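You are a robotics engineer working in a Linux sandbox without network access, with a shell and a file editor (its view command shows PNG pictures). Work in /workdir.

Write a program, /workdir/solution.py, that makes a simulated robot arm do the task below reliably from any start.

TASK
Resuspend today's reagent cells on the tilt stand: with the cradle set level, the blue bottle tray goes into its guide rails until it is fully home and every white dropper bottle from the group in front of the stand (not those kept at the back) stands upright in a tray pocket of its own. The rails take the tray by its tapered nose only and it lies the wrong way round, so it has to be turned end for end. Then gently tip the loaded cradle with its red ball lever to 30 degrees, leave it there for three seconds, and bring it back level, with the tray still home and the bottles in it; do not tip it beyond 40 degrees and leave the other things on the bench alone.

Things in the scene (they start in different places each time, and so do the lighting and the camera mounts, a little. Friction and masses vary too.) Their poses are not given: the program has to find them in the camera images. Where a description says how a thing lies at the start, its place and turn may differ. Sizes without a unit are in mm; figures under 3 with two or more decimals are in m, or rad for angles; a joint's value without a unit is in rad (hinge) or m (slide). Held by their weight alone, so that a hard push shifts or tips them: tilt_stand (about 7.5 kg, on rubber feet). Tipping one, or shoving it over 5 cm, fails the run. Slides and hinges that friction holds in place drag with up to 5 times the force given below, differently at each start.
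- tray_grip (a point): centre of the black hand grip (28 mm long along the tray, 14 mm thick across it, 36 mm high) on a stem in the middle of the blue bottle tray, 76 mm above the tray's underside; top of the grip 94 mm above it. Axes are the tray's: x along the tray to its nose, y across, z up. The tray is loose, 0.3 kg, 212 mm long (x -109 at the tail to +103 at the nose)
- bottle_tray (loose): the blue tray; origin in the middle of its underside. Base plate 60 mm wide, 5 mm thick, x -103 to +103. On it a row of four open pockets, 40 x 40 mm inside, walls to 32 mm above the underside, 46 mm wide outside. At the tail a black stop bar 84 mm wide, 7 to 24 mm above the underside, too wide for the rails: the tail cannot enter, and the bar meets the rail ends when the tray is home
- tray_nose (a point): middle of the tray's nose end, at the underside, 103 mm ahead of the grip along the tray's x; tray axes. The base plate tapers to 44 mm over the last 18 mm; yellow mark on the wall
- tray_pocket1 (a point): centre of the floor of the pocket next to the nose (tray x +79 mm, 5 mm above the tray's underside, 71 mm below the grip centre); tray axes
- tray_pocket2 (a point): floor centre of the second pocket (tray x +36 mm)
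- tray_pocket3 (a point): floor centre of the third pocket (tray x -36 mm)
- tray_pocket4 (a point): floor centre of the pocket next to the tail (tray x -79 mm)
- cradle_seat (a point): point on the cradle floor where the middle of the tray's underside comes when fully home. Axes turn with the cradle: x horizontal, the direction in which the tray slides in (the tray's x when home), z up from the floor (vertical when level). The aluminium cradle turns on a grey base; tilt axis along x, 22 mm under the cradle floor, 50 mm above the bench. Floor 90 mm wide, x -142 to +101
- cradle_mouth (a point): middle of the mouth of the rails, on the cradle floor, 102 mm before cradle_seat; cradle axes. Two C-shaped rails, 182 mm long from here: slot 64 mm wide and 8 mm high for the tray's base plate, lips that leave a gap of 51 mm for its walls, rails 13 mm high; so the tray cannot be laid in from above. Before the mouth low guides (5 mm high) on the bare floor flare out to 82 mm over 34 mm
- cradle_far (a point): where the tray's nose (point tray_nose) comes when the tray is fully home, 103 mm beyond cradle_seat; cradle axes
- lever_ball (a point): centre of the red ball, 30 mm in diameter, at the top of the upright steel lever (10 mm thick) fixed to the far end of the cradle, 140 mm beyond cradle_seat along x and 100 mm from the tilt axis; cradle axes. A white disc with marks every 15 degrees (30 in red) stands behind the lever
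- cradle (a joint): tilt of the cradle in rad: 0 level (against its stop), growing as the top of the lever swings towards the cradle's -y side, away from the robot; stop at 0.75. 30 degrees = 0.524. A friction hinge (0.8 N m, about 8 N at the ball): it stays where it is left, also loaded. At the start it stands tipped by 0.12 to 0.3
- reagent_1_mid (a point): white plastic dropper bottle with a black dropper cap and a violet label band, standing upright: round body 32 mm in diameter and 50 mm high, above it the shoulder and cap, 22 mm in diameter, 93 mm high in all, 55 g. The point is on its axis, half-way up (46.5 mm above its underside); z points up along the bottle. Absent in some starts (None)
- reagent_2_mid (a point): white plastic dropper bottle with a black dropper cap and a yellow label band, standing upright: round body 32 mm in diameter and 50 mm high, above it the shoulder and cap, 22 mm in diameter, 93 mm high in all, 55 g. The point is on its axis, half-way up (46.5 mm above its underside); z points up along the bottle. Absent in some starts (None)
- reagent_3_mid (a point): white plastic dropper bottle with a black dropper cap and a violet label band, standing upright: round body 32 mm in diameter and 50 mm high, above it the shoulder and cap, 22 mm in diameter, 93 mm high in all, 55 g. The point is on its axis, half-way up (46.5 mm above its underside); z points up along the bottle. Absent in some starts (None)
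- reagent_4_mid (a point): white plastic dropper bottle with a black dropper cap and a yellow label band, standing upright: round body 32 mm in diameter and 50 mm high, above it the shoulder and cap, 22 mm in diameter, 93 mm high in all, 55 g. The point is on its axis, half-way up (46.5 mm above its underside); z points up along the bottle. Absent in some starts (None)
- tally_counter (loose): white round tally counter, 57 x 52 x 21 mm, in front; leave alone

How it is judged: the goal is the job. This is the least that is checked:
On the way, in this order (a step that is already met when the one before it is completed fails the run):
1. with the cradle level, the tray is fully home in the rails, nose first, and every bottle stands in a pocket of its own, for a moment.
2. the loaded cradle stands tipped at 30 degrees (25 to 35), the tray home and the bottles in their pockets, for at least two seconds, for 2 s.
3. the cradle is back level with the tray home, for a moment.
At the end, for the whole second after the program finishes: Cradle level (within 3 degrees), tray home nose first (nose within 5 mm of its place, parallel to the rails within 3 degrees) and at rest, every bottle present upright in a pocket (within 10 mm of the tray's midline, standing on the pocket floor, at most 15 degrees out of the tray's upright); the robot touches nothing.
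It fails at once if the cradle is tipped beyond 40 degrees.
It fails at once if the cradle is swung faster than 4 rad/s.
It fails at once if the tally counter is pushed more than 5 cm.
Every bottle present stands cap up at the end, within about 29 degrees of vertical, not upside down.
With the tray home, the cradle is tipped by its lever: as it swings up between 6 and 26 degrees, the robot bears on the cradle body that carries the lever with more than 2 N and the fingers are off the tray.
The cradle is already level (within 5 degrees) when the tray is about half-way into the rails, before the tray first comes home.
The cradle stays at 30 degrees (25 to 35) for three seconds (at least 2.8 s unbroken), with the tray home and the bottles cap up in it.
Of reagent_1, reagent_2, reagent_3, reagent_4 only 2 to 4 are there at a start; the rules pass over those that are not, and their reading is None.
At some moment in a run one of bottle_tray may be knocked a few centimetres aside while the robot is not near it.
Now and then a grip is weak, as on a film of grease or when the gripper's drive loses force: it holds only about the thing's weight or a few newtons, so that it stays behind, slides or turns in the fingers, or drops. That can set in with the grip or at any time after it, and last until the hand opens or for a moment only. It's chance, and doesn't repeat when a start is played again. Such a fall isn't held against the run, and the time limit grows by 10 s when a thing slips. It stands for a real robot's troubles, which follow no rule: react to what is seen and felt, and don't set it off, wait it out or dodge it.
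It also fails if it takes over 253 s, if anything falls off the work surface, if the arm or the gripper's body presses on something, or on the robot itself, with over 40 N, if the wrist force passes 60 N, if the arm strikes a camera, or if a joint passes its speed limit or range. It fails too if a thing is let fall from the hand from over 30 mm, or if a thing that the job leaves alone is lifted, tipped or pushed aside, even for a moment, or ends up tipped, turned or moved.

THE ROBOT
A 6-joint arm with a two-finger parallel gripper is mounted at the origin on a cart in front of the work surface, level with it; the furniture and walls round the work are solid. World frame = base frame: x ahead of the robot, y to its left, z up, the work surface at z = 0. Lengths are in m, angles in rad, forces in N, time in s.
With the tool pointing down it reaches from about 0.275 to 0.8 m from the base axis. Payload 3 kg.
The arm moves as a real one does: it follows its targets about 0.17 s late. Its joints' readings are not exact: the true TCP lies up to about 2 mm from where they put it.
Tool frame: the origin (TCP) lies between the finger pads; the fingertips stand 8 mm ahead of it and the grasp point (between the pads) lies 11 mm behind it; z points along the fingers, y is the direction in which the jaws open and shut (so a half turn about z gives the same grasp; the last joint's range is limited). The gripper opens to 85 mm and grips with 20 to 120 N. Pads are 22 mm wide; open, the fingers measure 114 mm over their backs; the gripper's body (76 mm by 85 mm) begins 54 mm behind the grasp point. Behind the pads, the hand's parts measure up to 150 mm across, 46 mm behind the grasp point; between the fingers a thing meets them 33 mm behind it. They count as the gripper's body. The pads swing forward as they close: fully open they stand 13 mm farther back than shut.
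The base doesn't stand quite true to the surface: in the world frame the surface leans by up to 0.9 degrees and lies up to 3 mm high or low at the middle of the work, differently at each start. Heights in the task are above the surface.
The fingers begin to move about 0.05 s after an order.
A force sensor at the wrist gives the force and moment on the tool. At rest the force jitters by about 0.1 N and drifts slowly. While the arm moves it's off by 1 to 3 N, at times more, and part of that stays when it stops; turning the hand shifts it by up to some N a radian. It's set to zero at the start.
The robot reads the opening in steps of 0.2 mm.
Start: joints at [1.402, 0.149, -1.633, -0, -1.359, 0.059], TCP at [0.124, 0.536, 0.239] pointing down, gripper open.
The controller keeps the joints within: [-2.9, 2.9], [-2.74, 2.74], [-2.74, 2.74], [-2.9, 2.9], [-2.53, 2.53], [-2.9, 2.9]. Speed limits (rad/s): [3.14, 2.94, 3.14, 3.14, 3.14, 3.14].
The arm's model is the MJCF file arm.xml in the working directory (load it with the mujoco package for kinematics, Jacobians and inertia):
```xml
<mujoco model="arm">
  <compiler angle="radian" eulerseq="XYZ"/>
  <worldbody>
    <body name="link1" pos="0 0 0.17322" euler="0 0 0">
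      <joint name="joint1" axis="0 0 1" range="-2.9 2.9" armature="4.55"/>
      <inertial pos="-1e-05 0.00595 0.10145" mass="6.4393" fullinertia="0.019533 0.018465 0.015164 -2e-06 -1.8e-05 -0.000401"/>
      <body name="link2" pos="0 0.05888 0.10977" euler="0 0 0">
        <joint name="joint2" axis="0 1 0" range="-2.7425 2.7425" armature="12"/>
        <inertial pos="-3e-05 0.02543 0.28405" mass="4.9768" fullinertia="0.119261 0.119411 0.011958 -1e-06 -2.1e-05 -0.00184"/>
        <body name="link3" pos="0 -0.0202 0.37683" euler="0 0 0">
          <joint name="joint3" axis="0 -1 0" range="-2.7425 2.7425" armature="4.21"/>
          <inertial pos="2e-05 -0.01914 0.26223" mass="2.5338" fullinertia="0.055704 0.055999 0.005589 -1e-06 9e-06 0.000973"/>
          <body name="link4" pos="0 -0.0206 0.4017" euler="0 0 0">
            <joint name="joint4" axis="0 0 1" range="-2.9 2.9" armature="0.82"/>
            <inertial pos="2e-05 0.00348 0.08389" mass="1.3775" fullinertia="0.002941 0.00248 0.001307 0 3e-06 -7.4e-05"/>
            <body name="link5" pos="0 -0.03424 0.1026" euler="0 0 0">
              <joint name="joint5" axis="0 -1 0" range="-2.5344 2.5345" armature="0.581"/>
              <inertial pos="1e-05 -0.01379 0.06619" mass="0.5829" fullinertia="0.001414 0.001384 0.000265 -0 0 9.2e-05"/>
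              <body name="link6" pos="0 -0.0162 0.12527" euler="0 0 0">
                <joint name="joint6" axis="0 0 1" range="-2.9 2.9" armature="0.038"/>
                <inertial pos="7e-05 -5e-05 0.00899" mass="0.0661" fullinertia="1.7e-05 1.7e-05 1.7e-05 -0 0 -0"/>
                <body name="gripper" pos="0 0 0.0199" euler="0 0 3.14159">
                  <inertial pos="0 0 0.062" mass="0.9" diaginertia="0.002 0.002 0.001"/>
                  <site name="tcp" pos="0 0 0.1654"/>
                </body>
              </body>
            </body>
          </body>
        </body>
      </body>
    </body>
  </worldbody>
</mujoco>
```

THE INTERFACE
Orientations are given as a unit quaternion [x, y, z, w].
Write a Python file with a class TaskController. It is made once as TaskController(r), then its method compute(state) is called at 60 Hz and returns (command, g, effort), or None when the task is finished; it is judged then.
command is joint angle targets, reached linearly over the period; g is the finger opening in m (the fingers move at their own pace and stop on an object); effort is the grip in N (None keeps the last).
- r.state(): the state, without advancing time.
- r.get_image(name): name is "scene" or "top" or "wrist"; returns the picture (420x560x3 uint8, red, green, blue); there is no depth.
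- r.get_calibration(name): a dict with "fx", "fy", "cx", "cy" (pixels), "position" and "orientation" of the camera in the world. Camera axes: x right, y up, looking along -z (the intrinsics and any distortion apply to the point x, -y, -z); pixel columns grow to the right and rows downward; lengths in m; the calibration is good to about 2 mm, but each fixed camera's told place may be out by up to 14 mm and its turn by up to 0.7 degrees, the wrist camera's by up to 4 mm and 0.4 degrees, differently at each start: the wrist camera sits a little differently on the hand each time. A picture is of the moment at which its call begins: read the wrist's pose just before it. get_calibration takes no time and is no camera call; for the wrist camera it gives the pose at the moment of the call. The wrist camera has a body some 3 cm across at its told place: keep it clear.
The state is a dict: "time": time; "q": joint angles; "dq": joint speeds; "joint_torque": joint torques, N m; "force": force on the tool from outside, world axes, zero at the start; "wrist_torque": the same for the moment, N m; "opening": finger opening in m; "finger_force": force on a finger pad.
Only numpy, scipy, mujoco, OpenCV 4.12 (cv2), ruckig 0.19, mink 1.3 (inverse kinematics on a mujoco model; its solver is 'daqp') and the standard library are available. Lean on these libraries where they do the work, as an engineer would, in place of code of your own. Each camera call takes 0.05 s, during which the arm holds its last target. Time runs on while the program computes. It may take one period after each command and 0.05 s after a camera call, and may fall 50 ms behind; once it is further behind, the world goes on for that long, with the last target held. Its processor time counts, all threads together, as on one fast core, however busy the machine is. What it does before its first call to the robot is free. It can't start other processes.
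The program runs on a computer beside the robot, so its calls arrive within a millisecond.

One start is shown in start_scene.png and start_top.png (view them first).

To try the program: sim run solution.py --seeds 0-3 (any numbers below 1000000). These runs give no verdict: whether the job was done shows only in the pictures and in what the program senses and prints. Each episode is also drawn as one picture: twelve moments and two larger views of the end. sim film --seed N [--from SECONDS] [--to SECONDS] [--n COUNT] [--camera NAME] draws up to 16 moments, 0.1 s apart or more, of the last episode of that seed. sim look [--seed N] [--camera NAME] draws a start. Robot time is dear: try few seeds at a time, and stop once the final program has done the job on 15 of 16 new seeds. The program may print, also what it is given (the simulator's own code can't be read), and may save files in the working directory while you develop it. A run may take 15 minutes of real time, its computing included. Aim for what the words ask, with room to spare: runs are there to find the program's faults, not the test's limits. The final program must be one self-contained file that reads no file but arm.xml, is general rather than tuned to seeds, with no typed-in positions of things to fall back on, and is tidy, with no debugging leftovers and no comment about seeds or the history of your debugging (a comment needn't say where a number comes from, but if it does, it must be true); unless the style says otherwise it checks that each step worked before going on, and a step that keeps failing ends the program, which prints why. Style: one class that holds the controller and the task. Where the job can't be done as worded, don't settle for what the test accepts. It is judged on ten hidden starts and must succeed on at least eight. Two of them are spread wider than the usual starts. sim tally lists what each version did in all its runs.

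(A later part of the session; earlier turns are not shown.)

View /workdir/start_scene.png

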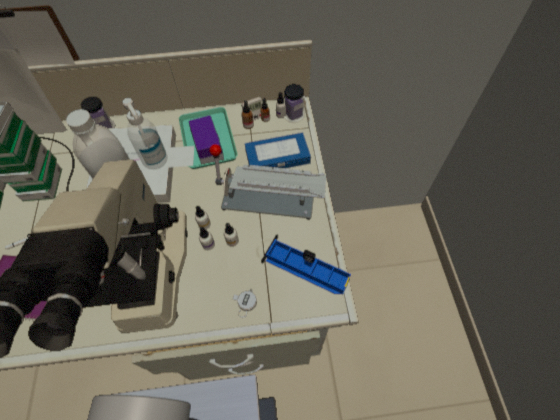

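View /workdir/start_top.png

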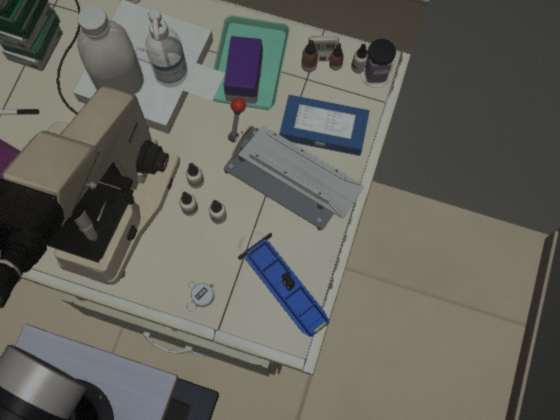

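```bash
cd /workdir; cat > solution.py <<'E'
"""Load the tilt stand with the tray and the reagent bottles, tip it and level it again.

The arm works over the top of its shoulder (joint 1 half a turn round). That puts the
upper arm on the side away from the microscope, whose eyepiece it would otherwise meet.
The program surveys the bench with the wrist camera, does the first step that is still
undone and surveys again, so every step is checked and a spoilt one is done over.

Poses are 4x4 matrices. Lengths are in m, angles in rad, forces in N.
"""
from collections import Counter
from itertools import combinations, product
from types import SimpleNamespace

import cv2
import mink
import mujoco
import numpy as np
from numpy.linalg import inv, norm
from ruckig import InputParameter, Ruckig, Trajectory
from scipy.optimize import least_squares
from scipy.spatial import KDTree
from scipy.spatial.transform import Rotation


def pose(position=(0, 0, 0), axes="Z", angles=0.0):
    """Pose from a position and intrinsic Euler angles."""
    frame = np.eye(4)
    frame[:3, :3] = Rotation.from_euler(axes, angles).as_matrix()
    frame[:3, 3] = position
    return frame


def nudge(twist):
    """Pose from a translation and a rotation vector."""
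    frame = np.eye(4)
    frame[:3, :3] = cv2.Rodrigues(np.array(twist[3:6], float))[0]
    frame[:3, 3] = twist[:3]
    return frame


def apply(frame, points):
    return np.asarray(points) @ frame[:3, :3].T + frame[:3, 3]


def box(xs, ys, zs):
    return np.array(list(product(xs, ys, zs)))


def lathe(*rings):
    """Points on a solid of revolution about z, given as (radius, height) rings."""
    turn = np.linspace(0, 2 * np.pi, 24, endpoint=False)
    return np.array([(r * np.cos(a), r * np.sin(a), z) for r, z in rings for a in turn])


# Robot
DT = 1 / 60
JOINT_RANGE = np.array([2.865, 2.7, 2.7, 2.85, 2.48, 2.85])
OVER_THE_TOP = ([2.8, 0.0, 0.0, 0.0, -1.36, -0.8], [2.7, 0.05, 1.35, 0.0, 1.84, -1.8])
LEFT_LIMIT = -0.01      # the hand keeps to the right of this y, clear of the microscope
SAFE_HEIGHT = 0.22
BUMP_FORCE = 22.0
MAX_TRIES = 5

# Stand, in the cradle's frame (origin at the seat)
PIVOT = pose((0, 0, -0.022))
FLOOR_HEIGHT = 0.072
MOUTH_X = -0.102
BALL = np.array([0.140, 0, 0.078])
BALL_WIDTH = 0.030
SCREWS = box((-0.080, 0, 0.065), (-0.0335, 0.0335), (0.0135,))
TIP_ANGLE = np.radians(30)
HOLD_TIME = 3.0

# Tray and bottle, each in its own frame. A shape is a list of (convex solid, colour).
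NOSE_X = 0.103
GRIP_HEIGHT, GRIP_WIDTH = 0.076, 0.014
POCKETS = box((0.079, 0.036, -0.036, -0.079), (0,), (0.005,))
TRAY_SHAPE = [
    (np.vstack([box((-0.103, 0.085), (-0.03, 0.03), (0, 0.005)),
                box((0.103,), (-0.022, 0.022), (0, 0.005))]), "blue"),
    (box((-0.102, 0.102), (-0.023, 0.023), (0.005, 0.032)), "blue"),
    (box((-0.109, -0.103), (-0.042, 0.042), (0.007, 0.024)), "black"),
]
CAP_HEIGHT, CAP_WIDTH, BODY_WIDTH = 0.071, 0.022, 0.032
CAP_SHAPE = [
    (lathe((0.0105, 0.057), (0.0105, 0.069)), "black"),
    (lathe((0.0068, 0.069), (0.0055, 0.089), (0.003, 0.0925)), "black"),
]


class TaskController:
    """The task is a generator that yields once per control period.

    A step that goes wrong raises RuntimeError; the main loop recovers and tries again.
    """

    def __init__(self, r):
        cv2.setNumThreads(1)
        self.robot = r
        self.arm = mink.Configuration(mujoco.MjModel.from_xml_path("arm.xml"))
        self.tcp_task = mink.FrameTask("tcp", "site", position_cost=1.0, orientation_cost=0.3)
        self.state = r.state()
        self.q = np.array(self.state["q"])
        self.hand = self._fk(self.q)    # commanded pose of the TCP
        self.opening, self.effort = 0.085, 40.0
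        self.held = None                # width of the thing in the fingers
        self.refuge = None              # hand pose at which that thing can be put back
        self.hand_to_camera = inv(self.hand) @ self._told_camera("wrist")[0]
        self.mount = np.eye(4)          # true wrist camera in the frame of the told one
        self.cradle = None              # the cradle as last seen
        self.level = None               # the cradle when it is against its stop
        self.stop_felt = False
        self.lever_drag = 8.0
        self.tray = None
        self.bottles = []
        self.bottle_count = 0
        self.vacated = []               # places on the bench that things were taken from
        self.tipped = False
        self.task = self._run()

    def compute(self, state):
        self.state = state
        try:
            next(self.task)
        except StopIteration:
            return None
        return self.q, self.opening, self.effort

    # ------------------------------------------------------------------ the task

    def _run(self):
        try:
            ball = self._rough_ball(self._picture("top"))
            for q in OVER_THE_TOP:
                yield from self._move_joints(q)
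            yield from self._find_stand(ball)
            tries, trouble = Counter(), {}
            step = self._level_cradle
            while step:
                name = step.__name__.strip("_").replace("_", " ")
                tries[name] += 1
                if tries[name] > MAX_TRIES:
                    why = trouble.get(name, "the survey shows it undone")
                    raise RuntimeError(f"'{name}' keeps failing: {why}")
                try:
                    yield from step()
                except RuntimeError as error:
                    trouble[name] = error
                    print(f"{self.state['time']:.1f} s, {name}: {error}")
                    yield from self._recover()
                yield from self._survey()
                step = self._next_step()
            print(f"Done: {self.bottle_count} bottles loaded, tipped and level again.")
        except RuntimeError as error:
            print(f"Stopped: {error}")

    def _next_step(self):
        """The first step that the last survey shows undone, or None."""
        if not self.stop_felt or abs(self._tilt(self.cradle)) > 0.02:
            return self._level_cradle
        if not self._tray_home():
            self.tipped = False
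            return self._insert_tray
        if len(POCKETS) - len(self._free_pockets()) < max(self.bottle_count, 2):
            self.tipped = False
            return self._load_bottles
        return None if self.tipped else self._tip_cradle

    def _recover(self):
        """Put back whatever is still in the fingers and lift the hand clear."""
        if self.held and self.refuge is not None:
            height = max(self.hand[2, 3] + 0.01, self.refuge[2, 3] + 0.12)
            try:
                yield from self._move(self._at_height(self.hand, height), 0.1)
                yield from self._move(self._at_height(self.refuge, height), 0.15)
                yield from self._set_down(self.refuge, margin=0.02)
            except RuntimeError as error:
                print(f"{self.state['time']:.1f} s, putting back: {error}")
                if self.held:
                    yield from self._feel(self._at_height(self.hand, self.refuge[2, 3]), 0.015)
        if self.held:
            yield from self._release()
        yield from self._rise()

    # The lever

    def _level_cradle(self):
        self.stop_felt = False
        yield from self._grip_lever()
        yield from self._swing_to_stop(self._tilt(self.cradle))
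        yield from self._release(0.02)
        yield from self._rise()

    def _tip_cradle(self):
        yield from self._grip_lever()
        tilt = self._tilt(self.cradle)
        for _ in range(3):
            yield from self._swing(TIP_ANGLE - tilt, 0.25)
            tilt = yield from self._see_tilt()
            if abs(tilt - TIP_ANGLE) < 0.03:
                break
            if abs(tilt - TIP_ANGLE) > 0.12:
                raise RuntimeError("the lever did not follow the hand")
        else:
            raise RuntimeError("the cradle does not settle at 30 degrees")
        yield from self._wait(HOLD_TIME)
        tilt = yield from self._see_tilt()
        self.tipped = abs(tilt - TIP_ANGLE) < 0.05
        yield from self._swing_to_stop(tilt)
        yield from self._release(0.02)
        yield from self._rise()

    def _grip_lever(self):
        """Take the ball with the jaws along its path, the hand upright at half the swing."""
        grasps = (pose(BALL, "XZYX", (-TIP_ANGLE / 2, np.pi, lean, np.pi)) @ pose((0, 0, 0.006))
                  for lean in np.radians(np.arange(0, 45, 4)))
        stations = [self._turned(self.level, a) for a in (-0.05, TIP_ANGLE + 0.05)]
        goal = self.cradle @ self._first_reachable(grasps, stations)
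        self.opening = BALL_WIDTH + 0.024
        yield from self._move(self._at_height(goal, SAFE_HEIGHT))
        yield from self._move(goal, 0.08)
        yield from self._grip(BALL_WIDTH, 80.0)

    def _swing(self, angle, rate, stop_force=48.0):
        """Turn the hand about the tilt axis; True if more than stop_force ended the turn."""
        axis = self.level @ PIVOT
        start = inv(axis) @ self.hand
        along = np.cross((np.sign(angle), 0, 0), start[:3, 3]) @ start[:3, :3]
        along /= norm(along)
        drags = []

        def blocked():
            drags.append(-(self.state["force"] - self.free_force) @ self.hand[:3, :3] @ along)
            return np.mean(drags[-3:]) > stop_force

        stopped = yield from self._follow(
            lambda s: axis @ pose(axes="X", angles=s * angle) @ start, abs(angle), rate, 0.6,
            blocked, soft=np.eye(3) - np.outer(along, along))
        if abs(angle) > 0.06 and rate > 0.1:
            self.lever_drag = np.median(drags[len(drags) // 2:])
        return stopped

    def _swing_to_stop(self, tilt):
        near = min(tilt, 0.035)
        yield from self._swing(near - tilt, 0.25)
        if not (yield from self._swing(-near - 0.07, 0.03, min(self.lever_drag + 6, 48.0))):
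            raise RuntimeError("the cradle's stop was not felt")
        self.stop_felt = True

    # The tray

    def _insert_tray(self):
        yield from self._inspect_tray()
        seen = inv(self.level) @ self.tray
        in_rails = seen[0, 0] > 0.99 and norm(seen[1:3, 3]) < 0.006
        grasps = (pose((0, 0, GRIP_HEIGHT), "YZX", (-lean, yaw, np.pi)) @ pose((0, 0, 0.011))
                  for yaw in (0, np.pi) for lean in np.radians(np.arange(0, 20, 3)))
        grasp = self._first_reachable(grasps, [self.tray, self.level @ pose((0.01, 0, 0))])
        pick = self.tray @ grasp
        self.opening = GRIP_WIDTH + 0.03
        yield from self._move(self._raised(pick, 0.06))
        self._fit_tray([(yield from self._look())], self.tray, tolerance=0.003)
        yield from self._move(pick, 0.08)
        yield from self._grip(GRIP_WIDTH, 80.0)
        if not in_rails:
            yield from self._present_tray(grasp)
        yield from self._push_home(grasp)
        yield from self._release()
        yield from self._rise()

    def _inspect_tray(self):
        """Measure the tray from close by and lay its pose flat on the bench's plane."""
        if self.tray is None:
            raise RuntimeError("the tray is not to be seen standing on the bench or the cradle")
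        views = []
        for side in (0.05, -0.05):
            target = self.tray[:3, 3] + side * self.level[:3, 1]
            views.append((yield from self._look_at(target, 0.36)))
        tray = inv(self.level) @ self._fit_tray(views, self.tray, tolerance=0.015)
        if tray[2, 2] > np.cos(0.05):
            tray = pose(tray[:3, 3], "Z", np.arctan2(tray[1, 0], tray[0, 0]))
        self.tray = self.level @ tray

    def _present_tray(self, grasp):
        """Lift the tray, turn it end for end and bring its nose to the mouth of the rails."""
        mark = self._nose_mark((yield from self._look()))
        self.refuge = self.hand
        place = (inv(self.level) @ self.tray)[:3, 3]
        if place[2] < -0.06:
            self.vacated += list(apply(self.tray, box((0, -0.04, -0.08), (0,), (0,))))
        yield from self._move(self._raised(self.hand, 0.115), 0.15)
        self._check_mark(mark, (yield from self._look()), required=False)
        turned = self.level @ pose(place) @ grasp
        yield from self._move(self._raised(turned, 0.115))
        self._check_mark(mark, (yield from self._look()))
        entry = self.level @ pose((MOUTH_X - NOSE_X - 0.007, 0, 0)) @ grasp
        yield from self._move(self._raised(entry, 0.03))
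        yield from self._move(self._raised(entry, 0.007), 0.08)
        self._check_mark(mark, (yield from self._look()))
        if not (yield from self._feel(self._raised(entry, -0.006), 0.007, 3.0)):
            raise RuntimeError("the tray did not meet the cradle's floor")
        yield from self._move(self._raised(self.hand, 0.0013))

    def _check_mark(self, mark, view, required=True):
        if mark is None and not required:
            return
        now = self._nose_mark(view)
        if mark is None or now is None or norm(now - mark) > 4:
            raise RuntimeError("the tray has moved in the fingers")

    def _push_home(self, grasp):
        """Slide along the rails, giving way across them, until the stop bar is felt."""
        along = grasp[0, :3]
        soft = np.eye(3) - np.outer(along, along)

        def depth():
            return (inv(self.level) @ self.hand @ inv(grasp))[0, 3]

        def push(x, speed, force):
            goal = pose(max(x - depth(), 0) * self.level[:3, 0]) @ self.hand
            return self._move(goal, speed, soft=soft, stop=lambda: (
                self.free_force - self.state["force"]) @ self.level[:3, 0] > force)

        if (yield from push(MOUTH_X - NOSE_X + 0.016, 0.014, 8.0)):
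            yield from self._move(pose(-0.02 * self.level[:3, 0]) @ self.hand, 0.05)
            raise RuntimeError("the nose caught at the mouth of the rails")
        self.refuge = None
        yield from push(-0.008, 0.05, 12.0)
        yield from push(0.006, 0.006, 10.0)

    # The bottles

    def _load_bottles(self):
        loose = [b for b in self.bottles if self._pocket_of(b) is None]
        if not loose:
            raise RuntimeError("a bottle is missing")
        standing = [b for b in loose if b[2, 2] > 0.8]
        if not standing:
            yield from self._stand_up(loose[0])
        for pocket in self._free_pockets()[-len(loose):][:len(standing)]:
            bottle, grasp, drop = self._plan_bottle(standing, pocket)
            standing = [b for b in standing if b is not bottle]
            yield from self._load_bottle(bottle, grasp, drop, pocket)

    def _plan_bottle(self, bottles, pocket):
        """The bottle with the most room round it, its grasp and the hand's pose at the pocket."""
        options = []
        for bottle in bottles:
            obstacles = self._obstacles(bottle)
            for turn, lean in np.radians(list(product(range(-180, 180, 20), range(-25, 26, 5)))):
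                grasp = self._cap_grasp(np.pi + turn, lean)
                room = self._clearance(bottle @ grasp, CAP_WIDTH + 0.014, obstacles)
                cost = 0.001 * abs(turn) + 0.012 * abs(lean) - min(room, 0.012)
                options.append((cost, bottle, grasp, lean))
        for _, bottle, grasp, lean in sorted(options, key=lambda option: option[0]):
            drop = self.tray @ pose(POCKETS[pocket]) @ self._cap_grasp(np.pi * (lean >= 0), lean)
            if self._reachable(drop) and self._reachable(bottle @ grasp):
                return bottle, grasp, drop
        raise RuntimeError("no bottle can be reached")

    @staticmethod
    def _cap_grasp(yaw, lean):
        return pose((0, 0, CAP_HEIGHT), "ZYX", (yaw, lean, np.pi)) @ pose((0, 0, 0.007))

    def _load_bottle(self, bottle, grasp, drop, pocket):
        pick = bottle @ grasp
        self.opening = 0.06
        yield from self._move(self._at_height(pick, SAFE_HEIGHT))
        yield from self._move(self._raised(pick, 0.06))
        seen, share = self._fit([(yield from self._look())], CAP_SHAPE, bottle, (0, 1))
        if share < 0.5:
            raise RuntimeError("the bottle is not where it was")
        bottle[:3, 3] = seen[:3, 3]
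        pick = bottle @ grasp
        self.opening = CAP_WIDTH + 0.014
        yield from self._move(pick, 0.08)
        yield from self._grip(CAP_WIDTH, 30.0)
        self.refuge = self.hand
        if (inv(self.level) @ bottle)[2, 3] < -0.06:
            self.vacated.append(bottle[:3, 3].copy())
        in_hand = self._bottle_in_hand((yield from self._look()))

        above = self._raised(drop, 0.045)
        front = pose(0.08 * self.level[:3, 1]) @ above
        yield from self._move(self._at_height(self.hand, max(above[2, 3], pick[2, 3] + 0.03)), 0.15)
        self._check_bottle(in_hand, (yield from self._look()))
        yield from self._move(front, 0.2)
        self._check_bottle(in_hand, (yield from self._look()))
        yield from self._move(above, 0.15)
        if (yield from self._feel(self._raised(drop, 0.02), 0.03, 5.0)):
            raise RuntimeError("the bottle met the rim of the pocket")
        yield from self._set_down(drop)
        yield from self._rise()
        self.opening = 0.06
        yield from self._wait(0.2)
        placed = self.tray @ pose(POCKETS[pocket])
        bottle[:], share = self._fit([(yield from self._look())], CAP_SHAPE, placed, (0, 1))
        if share < 0.4 or self._pocket_of(bottle) != pocket:
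            raise RuntimeError("the bottle is not seen in its pocket")

    def _check_bottle(self, before, view):
        if abs(self._bottle_in_hand(view) - before) > 6:
            raise RuntimeError("the bottle has moved in the fingers")

    def _stand_up(self, bottle):
        """Take a fallen bottle by its body and put it on a vacated place."""
        pick, drop = self._plan_stand_up(bottle)
        self.opening = BODY_WIDTH + 0.014
        yield from self._move(self._at_height(pick, SAFE_HEIGHT + 0.03))
        yield from self._move(self._raised(pick, 0.035), 0.15)
        if (yield from self._feel(pick, 0.02, 6.0)):
            yield from self._move(self._raised(self.hand, 0.002))
        yield from self._grip(BODY_WIDTH, 40.0)
        self.refuge = self.hand
        yield from self._move(self._at_height(pick, SAFE_HEIGHT + 0.03))
        yield from self._move(self._at_height(drop, SAFE_HEIGHT + 0.03))
        self.refuge = drop
        yield from self._set_down(drop, margin=0.008)
        self.opening = 0.06
        yield from self._move(self.hand @ pose((0, 0, -0.04)), 0.1)
        yield from self._rise()

    def _plan_stand_up(self, bottle):
        """Hand poses to take a fallen bottle and to put it down.

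        A hand that leans towards the cap can stand the bottle upright. Where there is no
        room for that, the bottle is laid in the open for the next try.
        """
        obstacles = self._obstacles(bottle)
        heading = np.arctan2(bottle[1, 2], bottle[0, 2])
        lying = pose(bottle[:3, 3], "ZY", (heading, np.arccos(bottle[2, 2])))
        for margin, degrees, flip in product((0.004, 0.0, -0.005),
                                             (45, 55, 35, 15, 0, -15, -30, -45), (0, np.pi)):
            lean = np.radians(degrees)
            rise = 0.008 * np.cos(lean) + 0.011 * abs(np.sin(lean)) - 0.012
            grasp = pose((-rise, 0, 0.032), "YXZ", (lean - np.pi / 2, np.pi, flip))
            pick = lying @ grasp
            if (self._clearance(pick, BODY_WIDTH + 0.014, obstacles) < margin
                    or not self._reachable(pick)):
                continue
            rest = np.eye(4) if degrees > 30 else pose((-0.045, 0, BODY_WIDTH / 2), "Y", np.pi / 2)
            for spot, yaw in product(self.vacated, np.radians(range(-90, 270, 30))):
                drop = pose(spot, "Z", yaw) @ rest @ grasp
                if (norm(obstacles[:, :2] - spot[:2], axis=1).min() > 0.05
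                        and self._clearance(drop, 0.06, obstacles) > 0.01 and self._reachable(drop)):
                    return pick, drop
        raise RuntimeError("a fallen bottle lies where the hand cannot take it")

    # ------------------------------------------------------------------ the scene

    @staticmethod
    def _turned(cradle, angle):
        return cradle @ PIVOT @ nudge((0, 0, 0, angle, 0, 0)) @ inv(PIVOT)

    def _tilt(self, cradle):
        return np.arcsin(cradle[:3, 1] @ self.level[:3, 2])

    def _tray_home(self):
        if self.tray is None:
            return False
        tray = inv(self.cradle) @ self.tray
        return (abs(tray[0, 3]) < 0.003 and np.abs(tray[1:3, 3]).max() < 0.005
                and tray[0, 0] > np.cos(0.04))

    def _pocket_of(self, bottle):
        """Index of the pocket in which the bottle stands upright, or None."""
        bottle = inv(self.tray) @ bottle
        misses = np.abs(apply(bottle, (0, 0, CAP_HEIGHT)) - (0, 0, CAP_HEIGHT) - POCKETS)
        inside = np.flatnonzero((misses < (0.012, 0.012, 0.008)).all(axis=1))
        return int(inside[0]) if len(inside) and bottle[2, 2] > np.cos(0.25) else None

    def _free_pockets(self):
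        return sorted(set(range(len(POCKETS))) - {self._pocket_of(b) for b in self.bottles})

    def _obstacles(self, target):
        """Points on the stand, the tray in it and every bottle but the target."""
        def block(*spans):
            return box(*(np.linspace(a, b, int((b - a) / 0.018) + 2) for a, b in spans))

        stand = np.vstack([
            block((-0.118, 0.130), (-0.058, 0.058), (-0.062, -0.060)),      # base
            block((-0.142, 0.101), (-0.045, 0.045), (-0.004, 0.013)),       # cradle
            block((-0.103, 0.103), (-0.023, 0.023), (0.020, 0.032)),        # tray
            block((-0.109, -0.103), (-0.042, 0.042), (0.020, 0.024)),       # stop bar
            block((-0.014, 0.014), (-0.007, 0.007), (0.040, 0.094)),        # grip
            block((0.115, 0.120), (-0.040, 0.040), (-0.050, 0.020)),        # disc
            block((0.125, 0.155), (-0.015, 0.015), (-0.030, 0.093)),        # lever
        ])
        bottle = lathe((0.016, 0.01), (0.016, 0.03), (0.016, 0.05), (0.011, 0.07), (0.011, 0.093))
        return np.vstack([apply(self.level, stand)]
                         + [apply(b, bottle[::3]) for b in self.bottles if b is not target])

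    def _clearance(self, hand, opening, obstacles):
        """Room between the hand, taken as boxes, and the obstacles or the left limit."""
        parts = [((0, 0, -0.010), (0.011, opening / 2 + 0.015, 0.018)),     # pads
                 ((0, 0, -0.038), (0.018, opening / 2 + 0.035, 0.010)),     # fingers
                 ((0, 0, -0.074), (0.020, 0.075, 0.026)),                   # links
                 ((0, 0, -0.180), (0.043, 0.043, 0.115)),                   # body and wrist
                 (self.hand_to_camera[:3, 3], (0.022, 0.022, 0.022))]
        points = apply(inv(hand), obstacles).T.copy()
        room = np.inf
        for centre, half in np.array(parts):
            outside = (np.abs(points - centre[:, None]) - half[:, None]).max(axis=0)
            left = apply(hand, centre)[1] + np.abs(hand[1, :3]) @ half
            room = min(room, outside.min(), LEFT_LIMIT - left)
        return room

    # ------------------------------------------------------------------ seeing

    def _find_stand(self, ball):
        """Find the cradle by its ball and rail screws, and calibrate the camera's mount on it."""
        heading = np.arctan2(ball[1], ball[0]) + np.pi / 2
        self.level = pose(ball, "Z", heading) @ pose(-BALL)
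        views = [(yield from self._look_at(apply(self.level, (0.07, 0, 0)), 0.40))]
        ball = self._rough_ball(views[0])
        self.cradle = self._best_cradle(views, [
            pose(ball, "ZX", (heading + yaw, tilt)) @ pose(-BALL)
            for yaw in np.arange(-0.8, 0.8, 0.02) for tilt in np.arange(0, 0.4, 0.03)])
        self._fit_cradle(views, gate=10)
        for y, yaw, lean in ((0.06, np.pi, 0.45), (-0.07, np.pi, 0), (0.07, np.pi, 0),
                             (0.02, np.pi / 2, 0), (0.07, 0, 0), (-0.05, 0, 0.45)):
            target = apply(self.cradle, (-0.01, y, 0.01))
            views.append((yield from self._look_at(target, 0.31, yaw, lean)))
            self._fit_cradle(views, gate=12, calibrate=True)
        if self._fit_cradle(views, gate=2, calibrate=True) < 20:
            raise RuntimeError("the cradle's rails were not recognised")
        self.level = self._turned(self.cradle, -np.arcsin(self.cradle[2, 1]))

    def _survey(self):
        """Measure the cradle, the tray and the bottles from four places above the bench."""
        self.opening = 0.085
        views = []
        for x, y in ((0.09, 0.06), (0.09, 0.19), (-0.07, 0.19), (-0.05, 0.0)):
            views.append((yield from self._look_at(apply(self.level, (x, y, 0)), 0.40)))
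        self.cradle = self._best_cradle(
            views, [self._turned(self.level, a) for a in np.arange(-0.04, 0.75, 0.02)])
        self._fit_cradle(views, gate=6)
        self._fit_cradle(views, gate=2)
        on_stop = self.stop_felt and abs(self.cradle[2, 1]) < 0.025
        self.level = self._turned(self.cradle, 0 if on_stop else -self._tilt(self.cradle))
        self.tray = self._find_tray(views)
        self.bottles = self._find_bottles(views)
        self.bottle_count = min(max(self.bottle_count, len(self.bottles)), len(POCKETS))

    def _rough_ball(self, view):
        """The red disc that has the ball's size, placed at the ball's height."""
        found = []
        for blob in self._blobs(view.colour["red"] > 0.5, 40):
            point = self._on_plane(view, blob.mean(axis=0), pose((0, 0, 0.148)))
            radius = view.focal[0] * BALL_WIDTH / 2 / norm(point - view.told[:3, 3])
            enclosing = cv2.minEnclosingCircle(blob)[1]
            found.append((abs(np.log(len(blob) / (np.pi * radius ** 2)))
                          + abs(np.log(enclosing / radius)), point))
        if not found:
            raise RuntimeError("the red ball is not to be seen")
        return min(found, key=lambda item: item[0])[1]

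    def _see_tilt(self):
        """The cradle's tilt, from the ball as seen between the fingers."""
        view = yield from self._look()
        blobs = self._blobs(view.colour["red"] > 0.5, 800)
        if not blobs:
            raise RuntimeError("the ball is not between the fingers")
        centre = cv2.minEnclosingCircle(max(blobs, key=len))[0]
        point = self._on_plane(view, centre, self.level @ pose(BALL, "Y", np.pi / 2))
        _, y, z = apply(inv(self.level @ PIVOT), point)
        return np.arctan2(-y, z)

    def _best_cradle(self, views, candidates):
        points = np.array([apply(cradle, SCREWS) for cradle in candidates])
        misses = sum(np.minimum(self._spots(view).query(self._project(view, points))[0], 10)
                     for view in views)
        return candidates[misses.sum(axis=1).argmin()]

    def _fit_cradle(self, views, gate, calibrate=False):
        """Adjust the cradle (and the mount) to the screws seen; returns how many were."""
        matches = []
        for view in views:
            spots = self._spots(view)
            miss, index = spots.query(self._project(view, apply(self.cradle, SCREWS)))
            matches.append((view, SCREWS[miss < gate], spots.data[index[miss < gate]]))

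        def residuals(x):
            if calibrate:
                self.mount = nudge(x[6:])
            cradle = self.cradle @ nudge(x)
            return np.concatenate([(self._project(view, apply(cradle, screws)) - seen).ravel() / 0.4
                                   for view, screws, seen in matches] + [x / spread])

        spread = np.repeat([0.01, 0.05, 0.002, 0.004] if calibrate else [0.01, 0.05], 3)
        x = least_squares(residuals, 0 * spread, x_scale=spread, loss="soft_l1", max_nfev=30).x
        if calibrate:
            self.mount = nudge(x[6:])
        self.cradle = self.cradle @ nudge(x)
        return sum(len(screws) for _, screws, _ in matches)

    def _find_tray(self, views):
        """The tray in the rails, or else the blue patch that its outline fits best."""
        tray, share = self._fit(views, TRAY_SHAPE, self.cradle, (0, 1, 5))
        if share > 0.5 and self._nose_seen(views, tray):
            return tray
        best, best_share = None, 0.45
        for view, height in product(views[2:], (-FLOOR_HEIGHT, 0)):
            plane = self.level @ pose((0, 0, height + 0.02))
            for blob in self._blobs(view.colour["blue"] > 0.5, 1500):
                flat = apply(inv(plane), self._on_plane(view, cv2.convexHull(blob)[:, 0], plane))
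                (x, y), size, degrees = cv2.minAreaRect(flat[:, :2].astype(np.float32))
                if y < -0.04 or not (0.17 < max(size) < 0.25 and min(size) < 0.09):
                    continue
                for turn in (0, 180):
                    yaw = np.radians(degrees + turn + 90 * (size[0] < size[1]))
                    tray = self.level @ pose((x, y, height), "Z", yaw)
                    tray, _ = self._fit([view], TRAY_SHAPE, tray, (0, 1, 5), reach=14)
                    tray, share = self._fit(views[2:], TRAY_SHAPE, tray, range(6), reach=14)
                    if share > best_share and self._nose_seen(views, tray):
                        best, best_share = tray, share
        return best

    def _fit_tray(self, views, guess, tolerance):
        tray, share = self._fit(views, TRAY_SHAPE, guess, range(6) if len(views) > 1 else (0, 1, 5))
        if share < 0.45 or norm(tray[:3, 3] - guess[:3, 3]) > tolerance:
            raise RuntimeError("the tray is not where it was")
        return tray

    def _nose_seen(self, views, tray):
        mark = apply(tray, (NOSE_X - 0.001, 0, 0.03))
        return any(norm(blob.mean(axis=0) - self._project(view, mark)) < 8
                   for view in views for blob in self._blobs(view.colour["yellow"] > 0.5, 8))

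    def _nose_mark(self, view):
        """Pixel of the yellow mark on the tray in the hand, or None."""
        by_blue = cv2.dilate(view.colour["blue"], np.ones((21, 21))) > 0.5
        blobs = self._blobs((view.colour["yellow"] > 0.5) & by_blue, 60)
        return max(blobs, key=len).mean(axis=0) if blobs else None

    def _find_bottles(self, views):
        """Triangulate the black patches and keep those that a cap's outline fits."""
        sights = [self._cap_sights(view) for view in views]
        candidates = []
        for (eye_a, rays_a), (eye_b, rays_b) in combinations(sights, 2):
            for a, b in product(rays_a, rays_b):
                s, t = np.linalg.lstsq(np.c_[a, -b], eye_b - eye_a, rcond=None)[0]
                miss, cap = norm(eye_a + s * a - eye_b - t * b), eye_a + s * a
                x, y, z = apply(inv(self.level), cap)
                if (miss < 0.004 and cap[1] < LEFT_LIMIT and abs(x) < 0.3 and -0.15 < y < 0.4
                        and -FLOOR_HEIGHT < z < 0.12):
                    candidates.append((miss, cap))
        found, tried = [], []
        for _, cap in sorted(candidates, key=lambda item: item[0]):
            if all(norm(cap - other) > 0.015 for other in tried):
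                tried.append(cap)
                found.append(self._fit_bottle(views, cap))
        bottles = []
        for bottle, share in sorted(found, key=lambda item: -item[1]):
            if share > 0.6 and all(norm((bottle - b) @ (0, 0, CAP_HEIGHT, 1)) > 0.02
                                   for b in bottles):
                bottles.append(bottle)
        return bottles

    def _cap_sights(self, view):
        """The camera's place and its rays to the compact black patches."""
        centres = []
        for threshold in (0.5, 0.75, 0.95):
            mask = cv2.morphologyEx((view.colour["black"] > threshold).astype(np.uint8),
                                    cv2.MORPH_OPEN, np.ones((5, 5)))
            for blob in self._blobs(mask, 90):
                centre = blob.mean(axis=0)
                if np.ptp(blob, axis=0).max() < 65 and all(norm(centre - c) > 4 for c in centres):
                    centres.append(centre)
        return self._camera(view)[:3, 3], [self._ray(view, centre) for centre in centres]

    def _fit_bottle(self, views, cap):
        """A bottle with its cap at the given point: upright if that fits, else at any angle."""
        origin = self.level @ pose(apply(inv(self.level), cap))
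        to_base = pose((0, 0, -CAP_HEIGHT))
        upright = self._fit(views, CAP_SHAPE, origin @ to_base, range(3), reach=5)
        if upright[1] > 0.8:
            return upright
        starts = [origin @ pose(axes="ZY", angles=(yaw, np.pi / 2)) @ to_base
                  for yaw in np.radians(range(0, 360, 30))]
        start = max(starts, key=lambda guess: self._share(views, CAP_SHAPE, guess))
        fallen = max((self._fit(views, CAP_SHAPE, guess, range(5), reach=5)
                      for guess in (start, upright[0])), key=lambda fit: fit[1])
        return fallen if fallen[1] > upright[1] + 0.08 else upright

    def _bottle_in_hand(self, view):
        """Pixel row, between the fingers, at which the white shoulder gives way to the cap."""
        column, row = self._project(view, self._fk(self.state["q"])[:3, 3]).astype(int)
        black = view.colour["black"][row - 80:row + 20, column - 8:column + 9].mean(axis=1)
        return np.argmax(np.convolve(black, np.repeat([1, -1], 5), "valid"))

    # Outline fitting

    def _fit(self, views, shape, frame, free, reach=8):
        """Move a shape in its free coordinates onto its edges in the pictures.

        Returns the pose and the share of the outline that then lies on an edge.
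        """
        basis = np.eye(6)[list(free)] * np.repeat([0.01, 0.2], 3)
        for span in (reach, reach, 4, 3):
            edges = [(view, *self._edges(view, shape, frame, span)[:3]) for view in views]
            if sum(len(points) for _, points, _, _ in edges) < 10:
                return frame, 0.0

            def residuals(x):
                moved = frame @ nudge(x @ basis)
                return np.concatenate([
                    ((self._project(view, apply(moved, points)) - seen) * normals).sum(axis=1)
                    for view, points, normals, seen in edges] + [0.5 * x])

            x = least_squares(residuals, np.zeros(len(basis)), loss="cauchy", f_scale=span / 4,
                              max_nfev=5, ftol=1e-3).x
            frame = frame @ nudge(x @ basis)
        return frame, self._share(views, shape, frame)

    def _share(self, views, shape, frame):
        hits = np.concatenate([self._edges(view, shape, frame, 3)[3] for view in views])
        return hits.sum() / max(len(hits), 20)

    def _outline(self, view, shape, frame):
        """Points of the shape on its visible outline, with their pixels and outward normals."""
        hulls, samples = [], []
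        for solid, _ in shape:
            pixels = self._project(view, apply(frame, solid))
            ring = cv2.convexHull(pixels.astype(np.float32), returnPoints=False)[:, 0]
            following = np.roll(ring, -1)
            sides = pixels[following] - pixels[ring]
            lengths = norm(sides, axis=1) + 1e-9
            normals = sides[:, ::-1] * (1, -1) / lengths[:, None]
            ends = np.cumsum(lengths)
            arc = np.arange(1, ends[-1], max(3, ends[-1] / 120))
            side = np.searchsorted(ends, arc)
            back = ((ends[side] - arc) / lengths[side])[:, None]
            samples.append((back * solid[ring[side]] + (1 - back) * solid[following[side]],
                            normals[side]))
            hulls.append((normals, (normals * pixels[ring]).sum(axis=1)))
        for part, (points, normals) in enumerate(samples):
            pixels = self._project(view, apply(frame, points))
            keep = self._in_sight(view, pixels)
            for planes, offsets in hulls[:part] + hulls[part + 1:]:
                keep &= (pixels @ planes.T - offsets).max(axis=1) > 0.5
            if keep.any():
                yield points[keep], pixels[keep], normals[keep], shape[part][1]

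    def _edges(self, view, shape, frame, span):
        """Search across the outline for the sharpest step out of the shape's colour.

        Returns the model points, normals and edge pixels where there is such a step, and
        for every outline point whether it lies on one.
        """
        found = [(np.empty((0, 3)), np.empty((0, 2)), np.empty((0, 2)), np.empty(0, bool))]
        steps = np.arange(-span - 3, span + 4)
        for points, pixels, normals, colour in self._outline(view, shape, frame):
            lines = (pixels[:, None] + steps[:, None] * normals[:, None]).astype(np.float32)
            rgb, member = (cv2.remap(layer, lines, None, cv2.INTER_LINEAR,
                                     borderMode=cv2.BORDER_REPLICATE)
                           for layer in (view.rgb, view.colour[colour]))
            slope = norm(rgb[:, 3:-1] - rgb[:, 1:-3], axis=2)
            leaves = (member[:, :-4] > 0.4) & (member[:, :-4] - member[:, 4:] > 0.25)
            score = (slope * leaves)[:, 1:-1]
            best = score.argmax(axis=1)
            before, peak, after = (slope[np.arange(len(best)), best + k] for k in range(3))
            fraction = (after - before) / (2 * np.maximum(2 * peak - before - after, 1e-6))
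            offset = best - span + np.clip(fraction, -1, 1)
            good = score.max(axis=1) > 0.08
            found.append((points[good], normals[good], (pixels + offset[:, None] * normals)[good],
                          good & (np.abs(offset) < 1.3)))
        return [np.concatenate(column) for column in zip(*found)]

    # Pictures

    def _look_at(self, target, distance, yaw=np.pi, lean=0.0):
        """Take a picture with the target in the middle of the view above the fingers."""
        aim = apply(self.hand_to_camera, distance * np.array([0, -0.2, 0.98]))
        hands = (pose(axes="YZX", angles=(-a, yaw, np.pi)) @ pose(-aim)
                 for a in np.arange(lean, 0.9, 0.06))
        station = self.level @ pose(apply(inv(self.level), target))
        hand = station @ self._first_reachable(hands, [station])
        yield from self._move(self._at_height(hand, max(hand[2, 3], SAFE_HEIGHT)), 0.4)
        return (yield from self._look())

    def _look(self):
        yield from self._settle()
        return self._picture("wrist")

    def _told_camera(self, name):
        """The camera's pose (x right, y down, z ahead), focal lengths and centre."""
        told = self.robot.get_calibration(name)
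        frame = pose(told["position"])
        frame[:3, :3] = Rotation.from_quat(told["orientation"]).as_matrix() * (1, -1, -1)
        return frame, np.array([told["fx"], told["fy"]]), np.array([told["cx"], told["cy"]])

    def _picture(self, name):
        """A picture scaled to the bench's brightness, with a 0..1 map of each colour."""
        told, focal, centre = self._told_camera(name)
        image = self.robot.get_image(name)
        rgb = image.astype(np.float32) / max(float(np.percentile(image[::4, ::4, 1], 90)), 1.0)
        red, green, blue = cv2.split(cv2.GaussianBlur(rgb, (3, 3), 0.6))
        blueness = (blue - red) / (blue + red + 0.15)
        brightness = np.maximum(np.maximum(red, green), blue)
        colour = {
            "blue": 4 * blueness - 0.3,
            "red": 3 * (red - np.maximum(green, blue)) / (red + 0.1) - 0.8,
            "yellow": 5 * (np.minimum(red, green) - blue) / (red + 0.3) - 1.1,
            "black": 1.3 - 2 * brightness - 3 * np.maximum(blueness - 0.08, 0),
        }
        return SimpleNamespace(
            told=told, focal=focal, centre=centre, rgb=rgb, opening=self.state["opening"],
            colour={key: np.clip(layer, 0, 1) for key, layer in colour.items()}, spots=None)

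    def _camera(self, view):
        return view.told @ self.mount

    def _project(self, view, points):
        camera = self._camera(view)
        local = (points - camera[:3, 3]) @ camera[:3, :3]
        return local[..., :2] / np.maximum(local[..., 2:], 0.01) * view.focal + view.centre

    def _ray(self, view, pixels):
        camera = self._camera(view)
        return (np.asarray(pixels) - view.centre) / view.focal @ camera[:3, :2].T + camera[:3, 2]

    def _on_plane(self, view, pixels, plane):
        """Where the pixels' rays meet the xy plane of a pose."""
        eye, rays = self._camera(view)[:3, 3], self._ray(view, pixels)
        return eye + rays * ((plane[:3, 3] - eye) @ plane[:3, 2] / (rays @ plane[:3, 2:3]))

    @staticmethod
    def _in_sight(view, pixels):
        """Which pixels are inside the picture and clear of the fingers."""
        height, width = view.rgb.shape[:2]
        column, row = pixels.T
        between = np.abs(column - 0.485 * width) < 1250 * view.opening - 12
        lowest = np.where(between, 0.84, 0.62 if view.opening > 0.08 else 0.59) * height
        return (column > 3) & (column < width - 4) & (row > 3) & (row < lowest)

    @staticmethod
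    def _blobs(mask, min_area):
        """The pixels of each connected patch of a mask."""
        _, labels, stats, _ = cv2.connectedComponentsWithStats(mask.astype(np.uint8))
        return [(np.argwhere(labels[y:y + h, x:x + w] == k)[:, ::-1] + (x, y)).astype(np.float32)
                for k, (x, y, w, h, area) in enumerate(stats) if k and area >= min_area]

    @staticmethod
    def _spots(view):
        """Small round dark spots such as screw heads: peaks of the Hessian's lesser eigenvalue."""
        if view.spots is None:
            grey = cv2.GaussianBlur(view.rgb[..., 1], (0, 0), 2.4)
            xx, yy, xy = (cv2.Sobel(grey, -1, *order) for order in ((2, 0), (0, 2), (1, 1)))
            score = (xx + yy) / 2 - cv2.magnitude((xx - yy) / 2, xy)
            rows, columns = np.nonzero((score == cv2.dilate(score, np.ones((7, 7))))[1:-1, 1:-1]
                                       & (score[1:-1, 1:-1] > 0.022))
            spots = np.c_[columns, rows] + 1.0
            for axis, (down, right) in enumerate(((0, 1), (1, 0))):
                before, peak, after = (score[rows + 1 + k * down, columns + 1 + k * right]
                                       for k in (-1, 0, 1))
                spots[:, axis] += (after - before) / (2 * (2 * peak - before - after) + 1e-9)
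            view.spots = KDTree(spots)
        return view.spots

    # ------------------------------------------------------------------ moving

    def _fk(self, q):
        self.arm.update(q)
        return self.arm.get_transform_frame_to_world("tcp", "site").as_matrix()

    def _ik(self, hand, q, iterations):
        self.arm.update(q)
        self.tcp_task.set_target(mink.SE3.from_matrix(hand))
        for _ in range(iterations):
            step = mink.solve_ik(self.arm, [self.tcp_task], 1.0, "daqp", damping=1e-5, limits=[])
            self.arm.integrate_inplace(step / max(1, 2 * np.abs(step).max()), 1.0)
            if np.abs(step).max() < 1e-3:
                break
        return self.arm.q

    def _joints_for(self, hand):
        """Joint angles for a pose, over the top of the shoulder."""
        base = np.arctan2(hand[1, 3], hand[0, 3]) + np.pi
        yaw = np.arctan2(hand[0, 1] + hand[1, 0], hand[0, 0] - hand[1, 1])
        q = self._ik(hand, np.array([base, -0.3, 1.6, 0, 1.25, base - yaw]), 15)
        q[5] = (q[5] + np.pi) % (2 * np.pi) - np.pi
        return q

    def _reachable(self, hand):
        q = self._joints_for(hand)
        return (np.abs(q) < JOINT_RANGE).all() and q[4] > 0.3 and norm(self._fk(q) - hand) < 0.002

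    def _first_reachable(self, grasps, stations):
        """The first of the grasps that the arm can take at every one of the stations."""
        for grasp in grasps:
            if all(self._reachable(station @ grasp) for station in stations):
                return grasp
        raise RuntimeError("a pose is out of the arm's reach")

    @staticmethod
    def _raised(hand, height):
        return pose((0, 0, height)) @ hand

    @staticmethod
    def _at_height(hand, z):
        return pose((0, 0, z - hand[2, 3])) @ hand

    @staticmethod
    def _profile(start, goal, speed, acceleration):
        """A jerk-limited move from rest to rest, one sample per period."""
        n = len(start)
        request, trajectory = InputParameter(n), Trajectory(n)
        request.current_position, request.target_position = list(start), list(goal)
        request.max_velocity = [speed] * n
        request.max_acceleration = [acceleration] * n
        request.max_jerk = [8 * acceleration] * n
        Ruckig(n).calculate(request, trajectory)
        for time in np.arange(DT, trajectory.duration + DT, DT):
            yield np.array(trajectory.at_time(min(time, trajectory.duration))[0])

    def _move_joints(self, goal):
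        for self.q in self._profile(self.q, goal, 1.5, 2.5):
            yield
        self.hand = self._fk(self.q)

    def _command(self, hand):
        q = self._ik(hand, self.q, 3)
        if (np.abs(q) > JOINT_RANGE + 0.028).any() or np.abs(q - self.q).max() > 2.6 * DT:
            raise RuntimeError("a joint is near its limit")
        self.q, self.hand = q, hand
        if self.held and self.state["opening"] < self.held - 0.012:
            self.held = None
            raise RuntimeError("the fingers have lost their hold")

    def _give(self, soft):
        """One period's yielding to the contact force, along the soft tool directions."""
        force = soft @ ((self.state["force"] - self.free_force) @ self.hand[:3, :3])
        return 0.00015 * DT * (force - np.clip(force, -3, 3))

    def _follow(self, path, length, speed, acceleration, stop, soft=None):
        """Take the hand along path(0..1); True if stop() halted it on the way."""
        if length < 1e-5:
            return False
        given = np.zeros(3)
        for (distance,) in self._profile([0], [length], speed, acceleration):
            if stop():
                self.q = np.array(self.state["q"])
                self.hand = self._fk(self.q)
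                yield from self._wait(0.1)
                return True
            if soft is not None:
                given += self._give(soft)
            self._command(path(distance / length) @ pose(given))
            yield
        return False

    def _move(self, goal, speed=0.3, stop=None, soft=None):
        """Move in a straight line, turning the hand the way round that joint 6 allows."""
        start = self.hand
        swing = Rotation.align_vectors([goal[:3, 2]], [start[:3, 2]])[0]
        rest = (swing.as_matrix() @ start[:3, :3]).T @ goal[:3, :3]
        twist = np.arctan2(rest[1, 0], rest[0, 0])
        if abs(twist) > 0.3:
            change = self._joints_for(goal) - self.q
            twist += 2 * np.pi * np.round((change[5] - change[0] - twist) / (2 * np.pi))
        shift, swing = goal[:3, 3] - start[:3, 3], swing.as_rotvec() @ start[:3, :3]
        length = max(norm(shift), speed * abs(twist) / 1.6, speed * norm(swing) / 0.8)
        resting = np.array(self.state["force"])

        def path(s):
            return pose(s * shift) @ start @ nudge(np.r_[0, 0, 0, s * swing]) @ pose(angles=s * twist)

        def bumped():
            return norm(self.state["force"] - resting) > BUMP_FORCE

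        stopped = yield from self._follow(path, length, speed, max(0.5, 2.5 * speed),
                                          stop or bumped, soft)
        if stopped and not stop:
            raise RuntimeError("the hand bumped into something")
        return stopped

    def _feel(self, goal, speed, force=4.0):
        """Move towards the goal until something resists; True if it did."""
        yield from self._tare()
        direction = goal[:3, 3] - self.hand[:3, 3]
        direction /= norm(direction) + 1e-9
        return (yield from self._move(
            goal, speed, lambda: (self.free_force - self.state["force"]) @ direction > force))

    def _set_down(self, hand, margin=0.004):
        """Lower the held thing until it stands, and let go."""
        if not (yield from self._feel(self._raised(hand, margin), 0.05, 6.0)):
            yield from self._feel(self._raised(hand, -0.006), 0.008, 3.0)
        yield from self._release()

    def _rise(self):
        if self.hand[2, 3] < SAFE_HEIGHT:
            yield from self._move(self._at_height(self.hand, SAFE_HEIGHT), 0.2)

    def _grip(self, width, effort):
        """Close the fingers, letting the hand centre itself on the thing."""
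        yield from self._tare()
        approach = self.opening
        self.opening, self.effort, self.refuge = 0.0, effort, None
        openings = []
        while len(openings) < 20 or (np.ptp(openings[-12:]) > 0.0003 and len(openings) < 120):
            self._command(self.hand @ pose(self._give(np.eye(3))))
            yield
            openings.append(self.state["opening"])
        if abs(openings[-1] - width) > 0.004:
            self.opening = approach
            yield from self._wait(0.5)
            raise RuntimeError(f"the fingers closed to {1000 * openings[-1]:.0f} mm, "
                               f"not {1000 * width:.0f}")
        self.held = width

    def _release(self, gap=0.014):
        self.opening, self.held = self.held + gap, None
        yield from self._wait(0.45)

    def _tare(self):
        yield from self._settle()
        self.free_force = np.array(self.state["force"])

    def _settle(self):
        """Wait until the arm has caught up with its targets."""
        yield from self._wait(0.1)
        for _ in range(40):
            if np.abs(self.state["dq"]).max() < 0.01:
                return
            yield

    def _wait(self, seconds):
        for _ in range(round(seconds / DT)):
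            yield
E
cat > dev/wrap.py <<'E'

# ---------------- development wrapper ----------------
import pickle as _pk, time as _tm, os as _os
np.set_printoptions(precision=4,suppress=True,linewidth=170)
_Base=TaskController
def _six(T): return np.round(np.r_[1e3*T[:3,3],np.degrees(Rotation.from_matrix(T[:3,:3]).as_rotvec())],1)
class TaskController(_Base):
    VERB=__VERB__
    def __init__(s,r):
        s.log=[];s.n=0
        super().__init__(r)
        s.dir='/workdir/dev/runs/%d'%(abs(r.get_calibration('top')['position'][0])*1e6); _os.makedirs(s.dir,exist_ok=True); print(s.dir)
        s.f=open(s.dir+'/log.txt','w',buffering=1)
    def P(s,*a):
        print('%.1f'%s.state['time'],'#%d'%(s.n-1),*a,file=s.f)
        if s.VERB: print('%.1f'%s.state['time'],'#%d'%(s.n-1),*a)
    def compute(s,st):
        o=super().compute(st)
        s.log.append(np.r_[st['time'],st['q'],s.q,st['force'],st['wrist_torque'],st['opening'],st['finger_force'],s.held or 0])
        if o is None or len(s.log)%30==0:
            with open(s.dir+'/st.bin','wb' if len(s.log)<=30 else 'ab') as f: np.array(s.log[-(len(s.log)%30 or 30):]).tofile(f)
        return o
    def _picture(s,name):
        r=s.robot
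        class W:
            get_calibration=staticmethod(r.get_calibration)
            @staticmethod
            def get_image(n): s.img=r.get_image(n); return s.img
        s.robot=W; v=super()._picture(name); s.robot=r
        _pk.dump(dict(img=s.img,told=(v.told,v.focal,v.centre),state=s.state,mount=s.mount,level=s.level,cradle=s.cradle,tray=s.tray,bottles=s.bottles),open(s.dir+'/%d.pkl'%s.n,'wb')); s.n+=1
        return v
    def _find_stand(s,b):
        yield from super()._find_stand(b); s.P('stand',_six(s.cradle),'tilt',round(s._tilt(s.cradle),3),'mount',_six(s.mount),'ball',b,apply(s.cradle,BALL))
    def _fit_cradle(s,*a,**k):
        s.nm=super()._fit_cradle(*a,**k); return s.nm
    def _survey(s):
        s.P('survey start'); s.sh=[]; s.insurvey=True
        yield from super()._survey(); s.insurvey=False; t=s.state['time']; yield
        s.P('SURVEY cpu %.1f'%(s.state['time']-t),'screws',s.nm,'cradle',_six(s.cradle)[:3],s.cradle[2,:2],'tray',None if s.tray is None else _six(inv(s.cradle)@s.tray),'shares',sorted(s.sh)[::-1])
        s.P('   bottles',*[np.r_[_six(inv(s.level)@b)[:3],round(b[2,2],2)] for b in s.bottles])
    def _fit_bottle(s,*a):
        o=super()._fit_bottle(*a); s.sh.append(round(float(o[1]),2)); return o
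    def _fit(s,v,sh,fr,*a,**k):
        o=super()._fit(v,sh,fr,*a,**k)
        if not getattr(s,'insurvey',0): s.P('fit','tray' if sh is TRAY_SHAPE else 'cap',_six(inv(fr)@o[0]),round(o[1],2))
        return o
    def _grip(s,w,e):
        h=s.hand; yield from super()._grip(w,e); s.P('grip',s.state['opening'],round(s.state['finger_force'],1),'gave',_six(inv(h)@s.hand)[:3],'F',np.round(s.state['force']-s.free_force,1),'q',np.round(s.q,2))
    def _release(s,*a):
        s.P('release at',_six(inv(s.level)@s._fk(s.state['q']))[:3],'F',np.round(s.state['force']-s.free_force,1),round(s.state['finger_force'],1)); yield from super()._release(*a)
    def _feel(s,g,*a):
        o=yield from super()._feel(g,*a)
        if o: s.P('felt, short of goal',np.round(1e3*(s.hand-g)[:3,3],1))
        return o
    def _swing(s,*a):
        o=yield from super()._swing(*a); s.P('swing',np.array(a),o,'drag',round(s.lever_drag,1)); return o
    def _see_tilt(s):
        o=yield from super()._see_tilt(); s.P('tilt seen',round(np.degrees(o),1)); return o
    def _nose_mark(s,v):
        o=super()._nose_mark(v); s.P('mark',o); return o
    def _bottle_in_hand(s,v):
        o=super()._bottle_in_hand(v); s.P('inhand',o); return o
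E
cat > dev/mk.sh <<'E'
cd /workdir; (cat solution.py; sed "s/__VERB__/${1:-1}/" dev/wrap.py; [ -n "$2" ] && cat $2) > dev/logged.py; true
E
cat > dev/off.py <<'E'
import sys,os,pickle,time; os.chdir('/workdir'); sys.path.insert(0,'/workdir')
from solution import *
import solution as S
np.set_printoptions(precision=4,suppress=True,linewidth=170)
def six(T): return np.round(np.r_[1e3*T[:3,3],np.degrees(Rotation.from_matrix(T[:3,:3]).as_rotvec())],1)
L=pickle.load(open('dev/p1_120567.pkl','rb'))
class R:
    d=L[0]
    def state(s): return s.d['st']
    def get_calibration(s,n): return s.d[n][0]
    def get_image(s,n): return s.d[n][1]
r=R();c=TaskController(r)
def V1(i,n='wrist'): r.d=L[i];c.state=L[i]['st'];v=c._picture(n);v.img=L[i][n][1];return v
def V(run,i):
    d=pickle.load(open(f'dev/runs/{run}/{i}.pkl','rb'));r.d={'wrist':(L[0]['wrist'][0],d['img'])}
    for k in('state','mount','level','cradle','tray','bottles'):setattr(c,k,d[k])
    v=c._picture('wrist');v.told,v.focal,v.centre=d['told'];v.img=d['img'];return v
def draw(v,items,z=2):
    im=cv2.resize(v.img[...,::-1],None,fx=z,fy=z,interpolation=cv2.INTER_CUBIC)
    for sh,T in items:
        px=[p for _,p,_,_ in c._outline(v,sh,T)]
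        if px:
          for u,h in zip(np.vstack(px),c._edges(v,sh,T,3)[3]): cv2.circle(im,tuple(((u+.5)*z).astype(int).tolist()),1,(0,255,0) if h else (0,0,255),-1)
    return im
def mos(l,n,f='dev/a.png'):
    l=l+[l[0]*0]*(-len(l)%n);cv2.imwrite(f,np.vstack([np.hstack(l[k:k+n]) for k in range(0,len(l),n)]))
def ST(run): return np.fromfile(f'dev/runs/{run}/st.bin').reshape(-1,22)
E
cat > dev/t2.py <<'E'
from off import *
print(c._rough_ball(V1(0,'top')))
vs=[V1(9)];ball=c._rough_ball(vs[0]);heading=np.arctan2(ball[1],ball[0])+np.pi/2
c.cradle = c._best_cradle(vs, [pose(ball, "ZX", (heading + yaw, tilt)) @ pose(-BALL) for yaw in np.arange(-0.8, 0.8, 0.02) for tilt in np.arange(0, 0.4, 0.03)])
print(ball,six(c.cradle),c._fit_cradle(vs,10))
for i in (7,8,10,11,12,6):
    vs.append(V1(i));print(c._fit_cradle(vs,12,True),len(vs[-1].spots.data),six(c.cradle),six(c.mount))
print(c._fit_cradle(vs,2,True),apply(c.cradle,BALL),c._project(vs[0],apply(c.cradle,BALL)))
c.level=c._turned(c.cradle,-np.arcsin(c.cradle[2,1]))
vs=[V1(i) for i in (7,9,11,15)];t=time.time();B=c._find_bottles(vs);print(time.time()-t,[(six(inv(c.level)@b),c._share(vs,CAP_SHAPE,b)) for b in B])
vt=[V1(i) for i in (7,13,6,14)];t=time.time();T=c._find_tray(vt);print(time.time()-t,six(inv(c.level)@T),c._share(vt,TRAY_SHAPE,T))
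mos([draw(v,[(TRAY_SHAPE,T)]+[(CAP_SHAPE,b) for b in B]) for v in (vs[2],vs[3],vt[1],vt[3])],2)
# cap profile
va=[V1(i) for i in (6,7,8,9,10,11,12,15)]
from scipy.optimize import minimize
def shp(p): p=p*1e-3;return [(lathe((p[0],p[1]),(p[0],p[2])),'black'),(lathe((p[3],p[2]),(p[4],p[5]),(p[6],.0925)),'black')]
p=np.array([10.5,57,69,6.8,5.5,89,3])
def cost(p):
    s=shp(p);e=[]
    for b in B:
        for v in va:
            P,n,u,_=c._edges(v,s,b,3);e.append(((c._project(v,apply(b,P))-u)*n).sum(1))
    return np.minimum(np.concatenate(e)**2,1.5).mean()
for k in range(3):
    B=[c._fit(va,shp(p),b,range(3))[0] for b in B];print(cost(p),p,[six(inv(c.level)@b)[2] for b in B])
    p=minimize(cost,p,method='Nelder-Mead',options=dict(maxfev=200,initial_simplex=np.vstack([p,p+.7*np.eye(7)]))).x
E
python dev/t2.py
```

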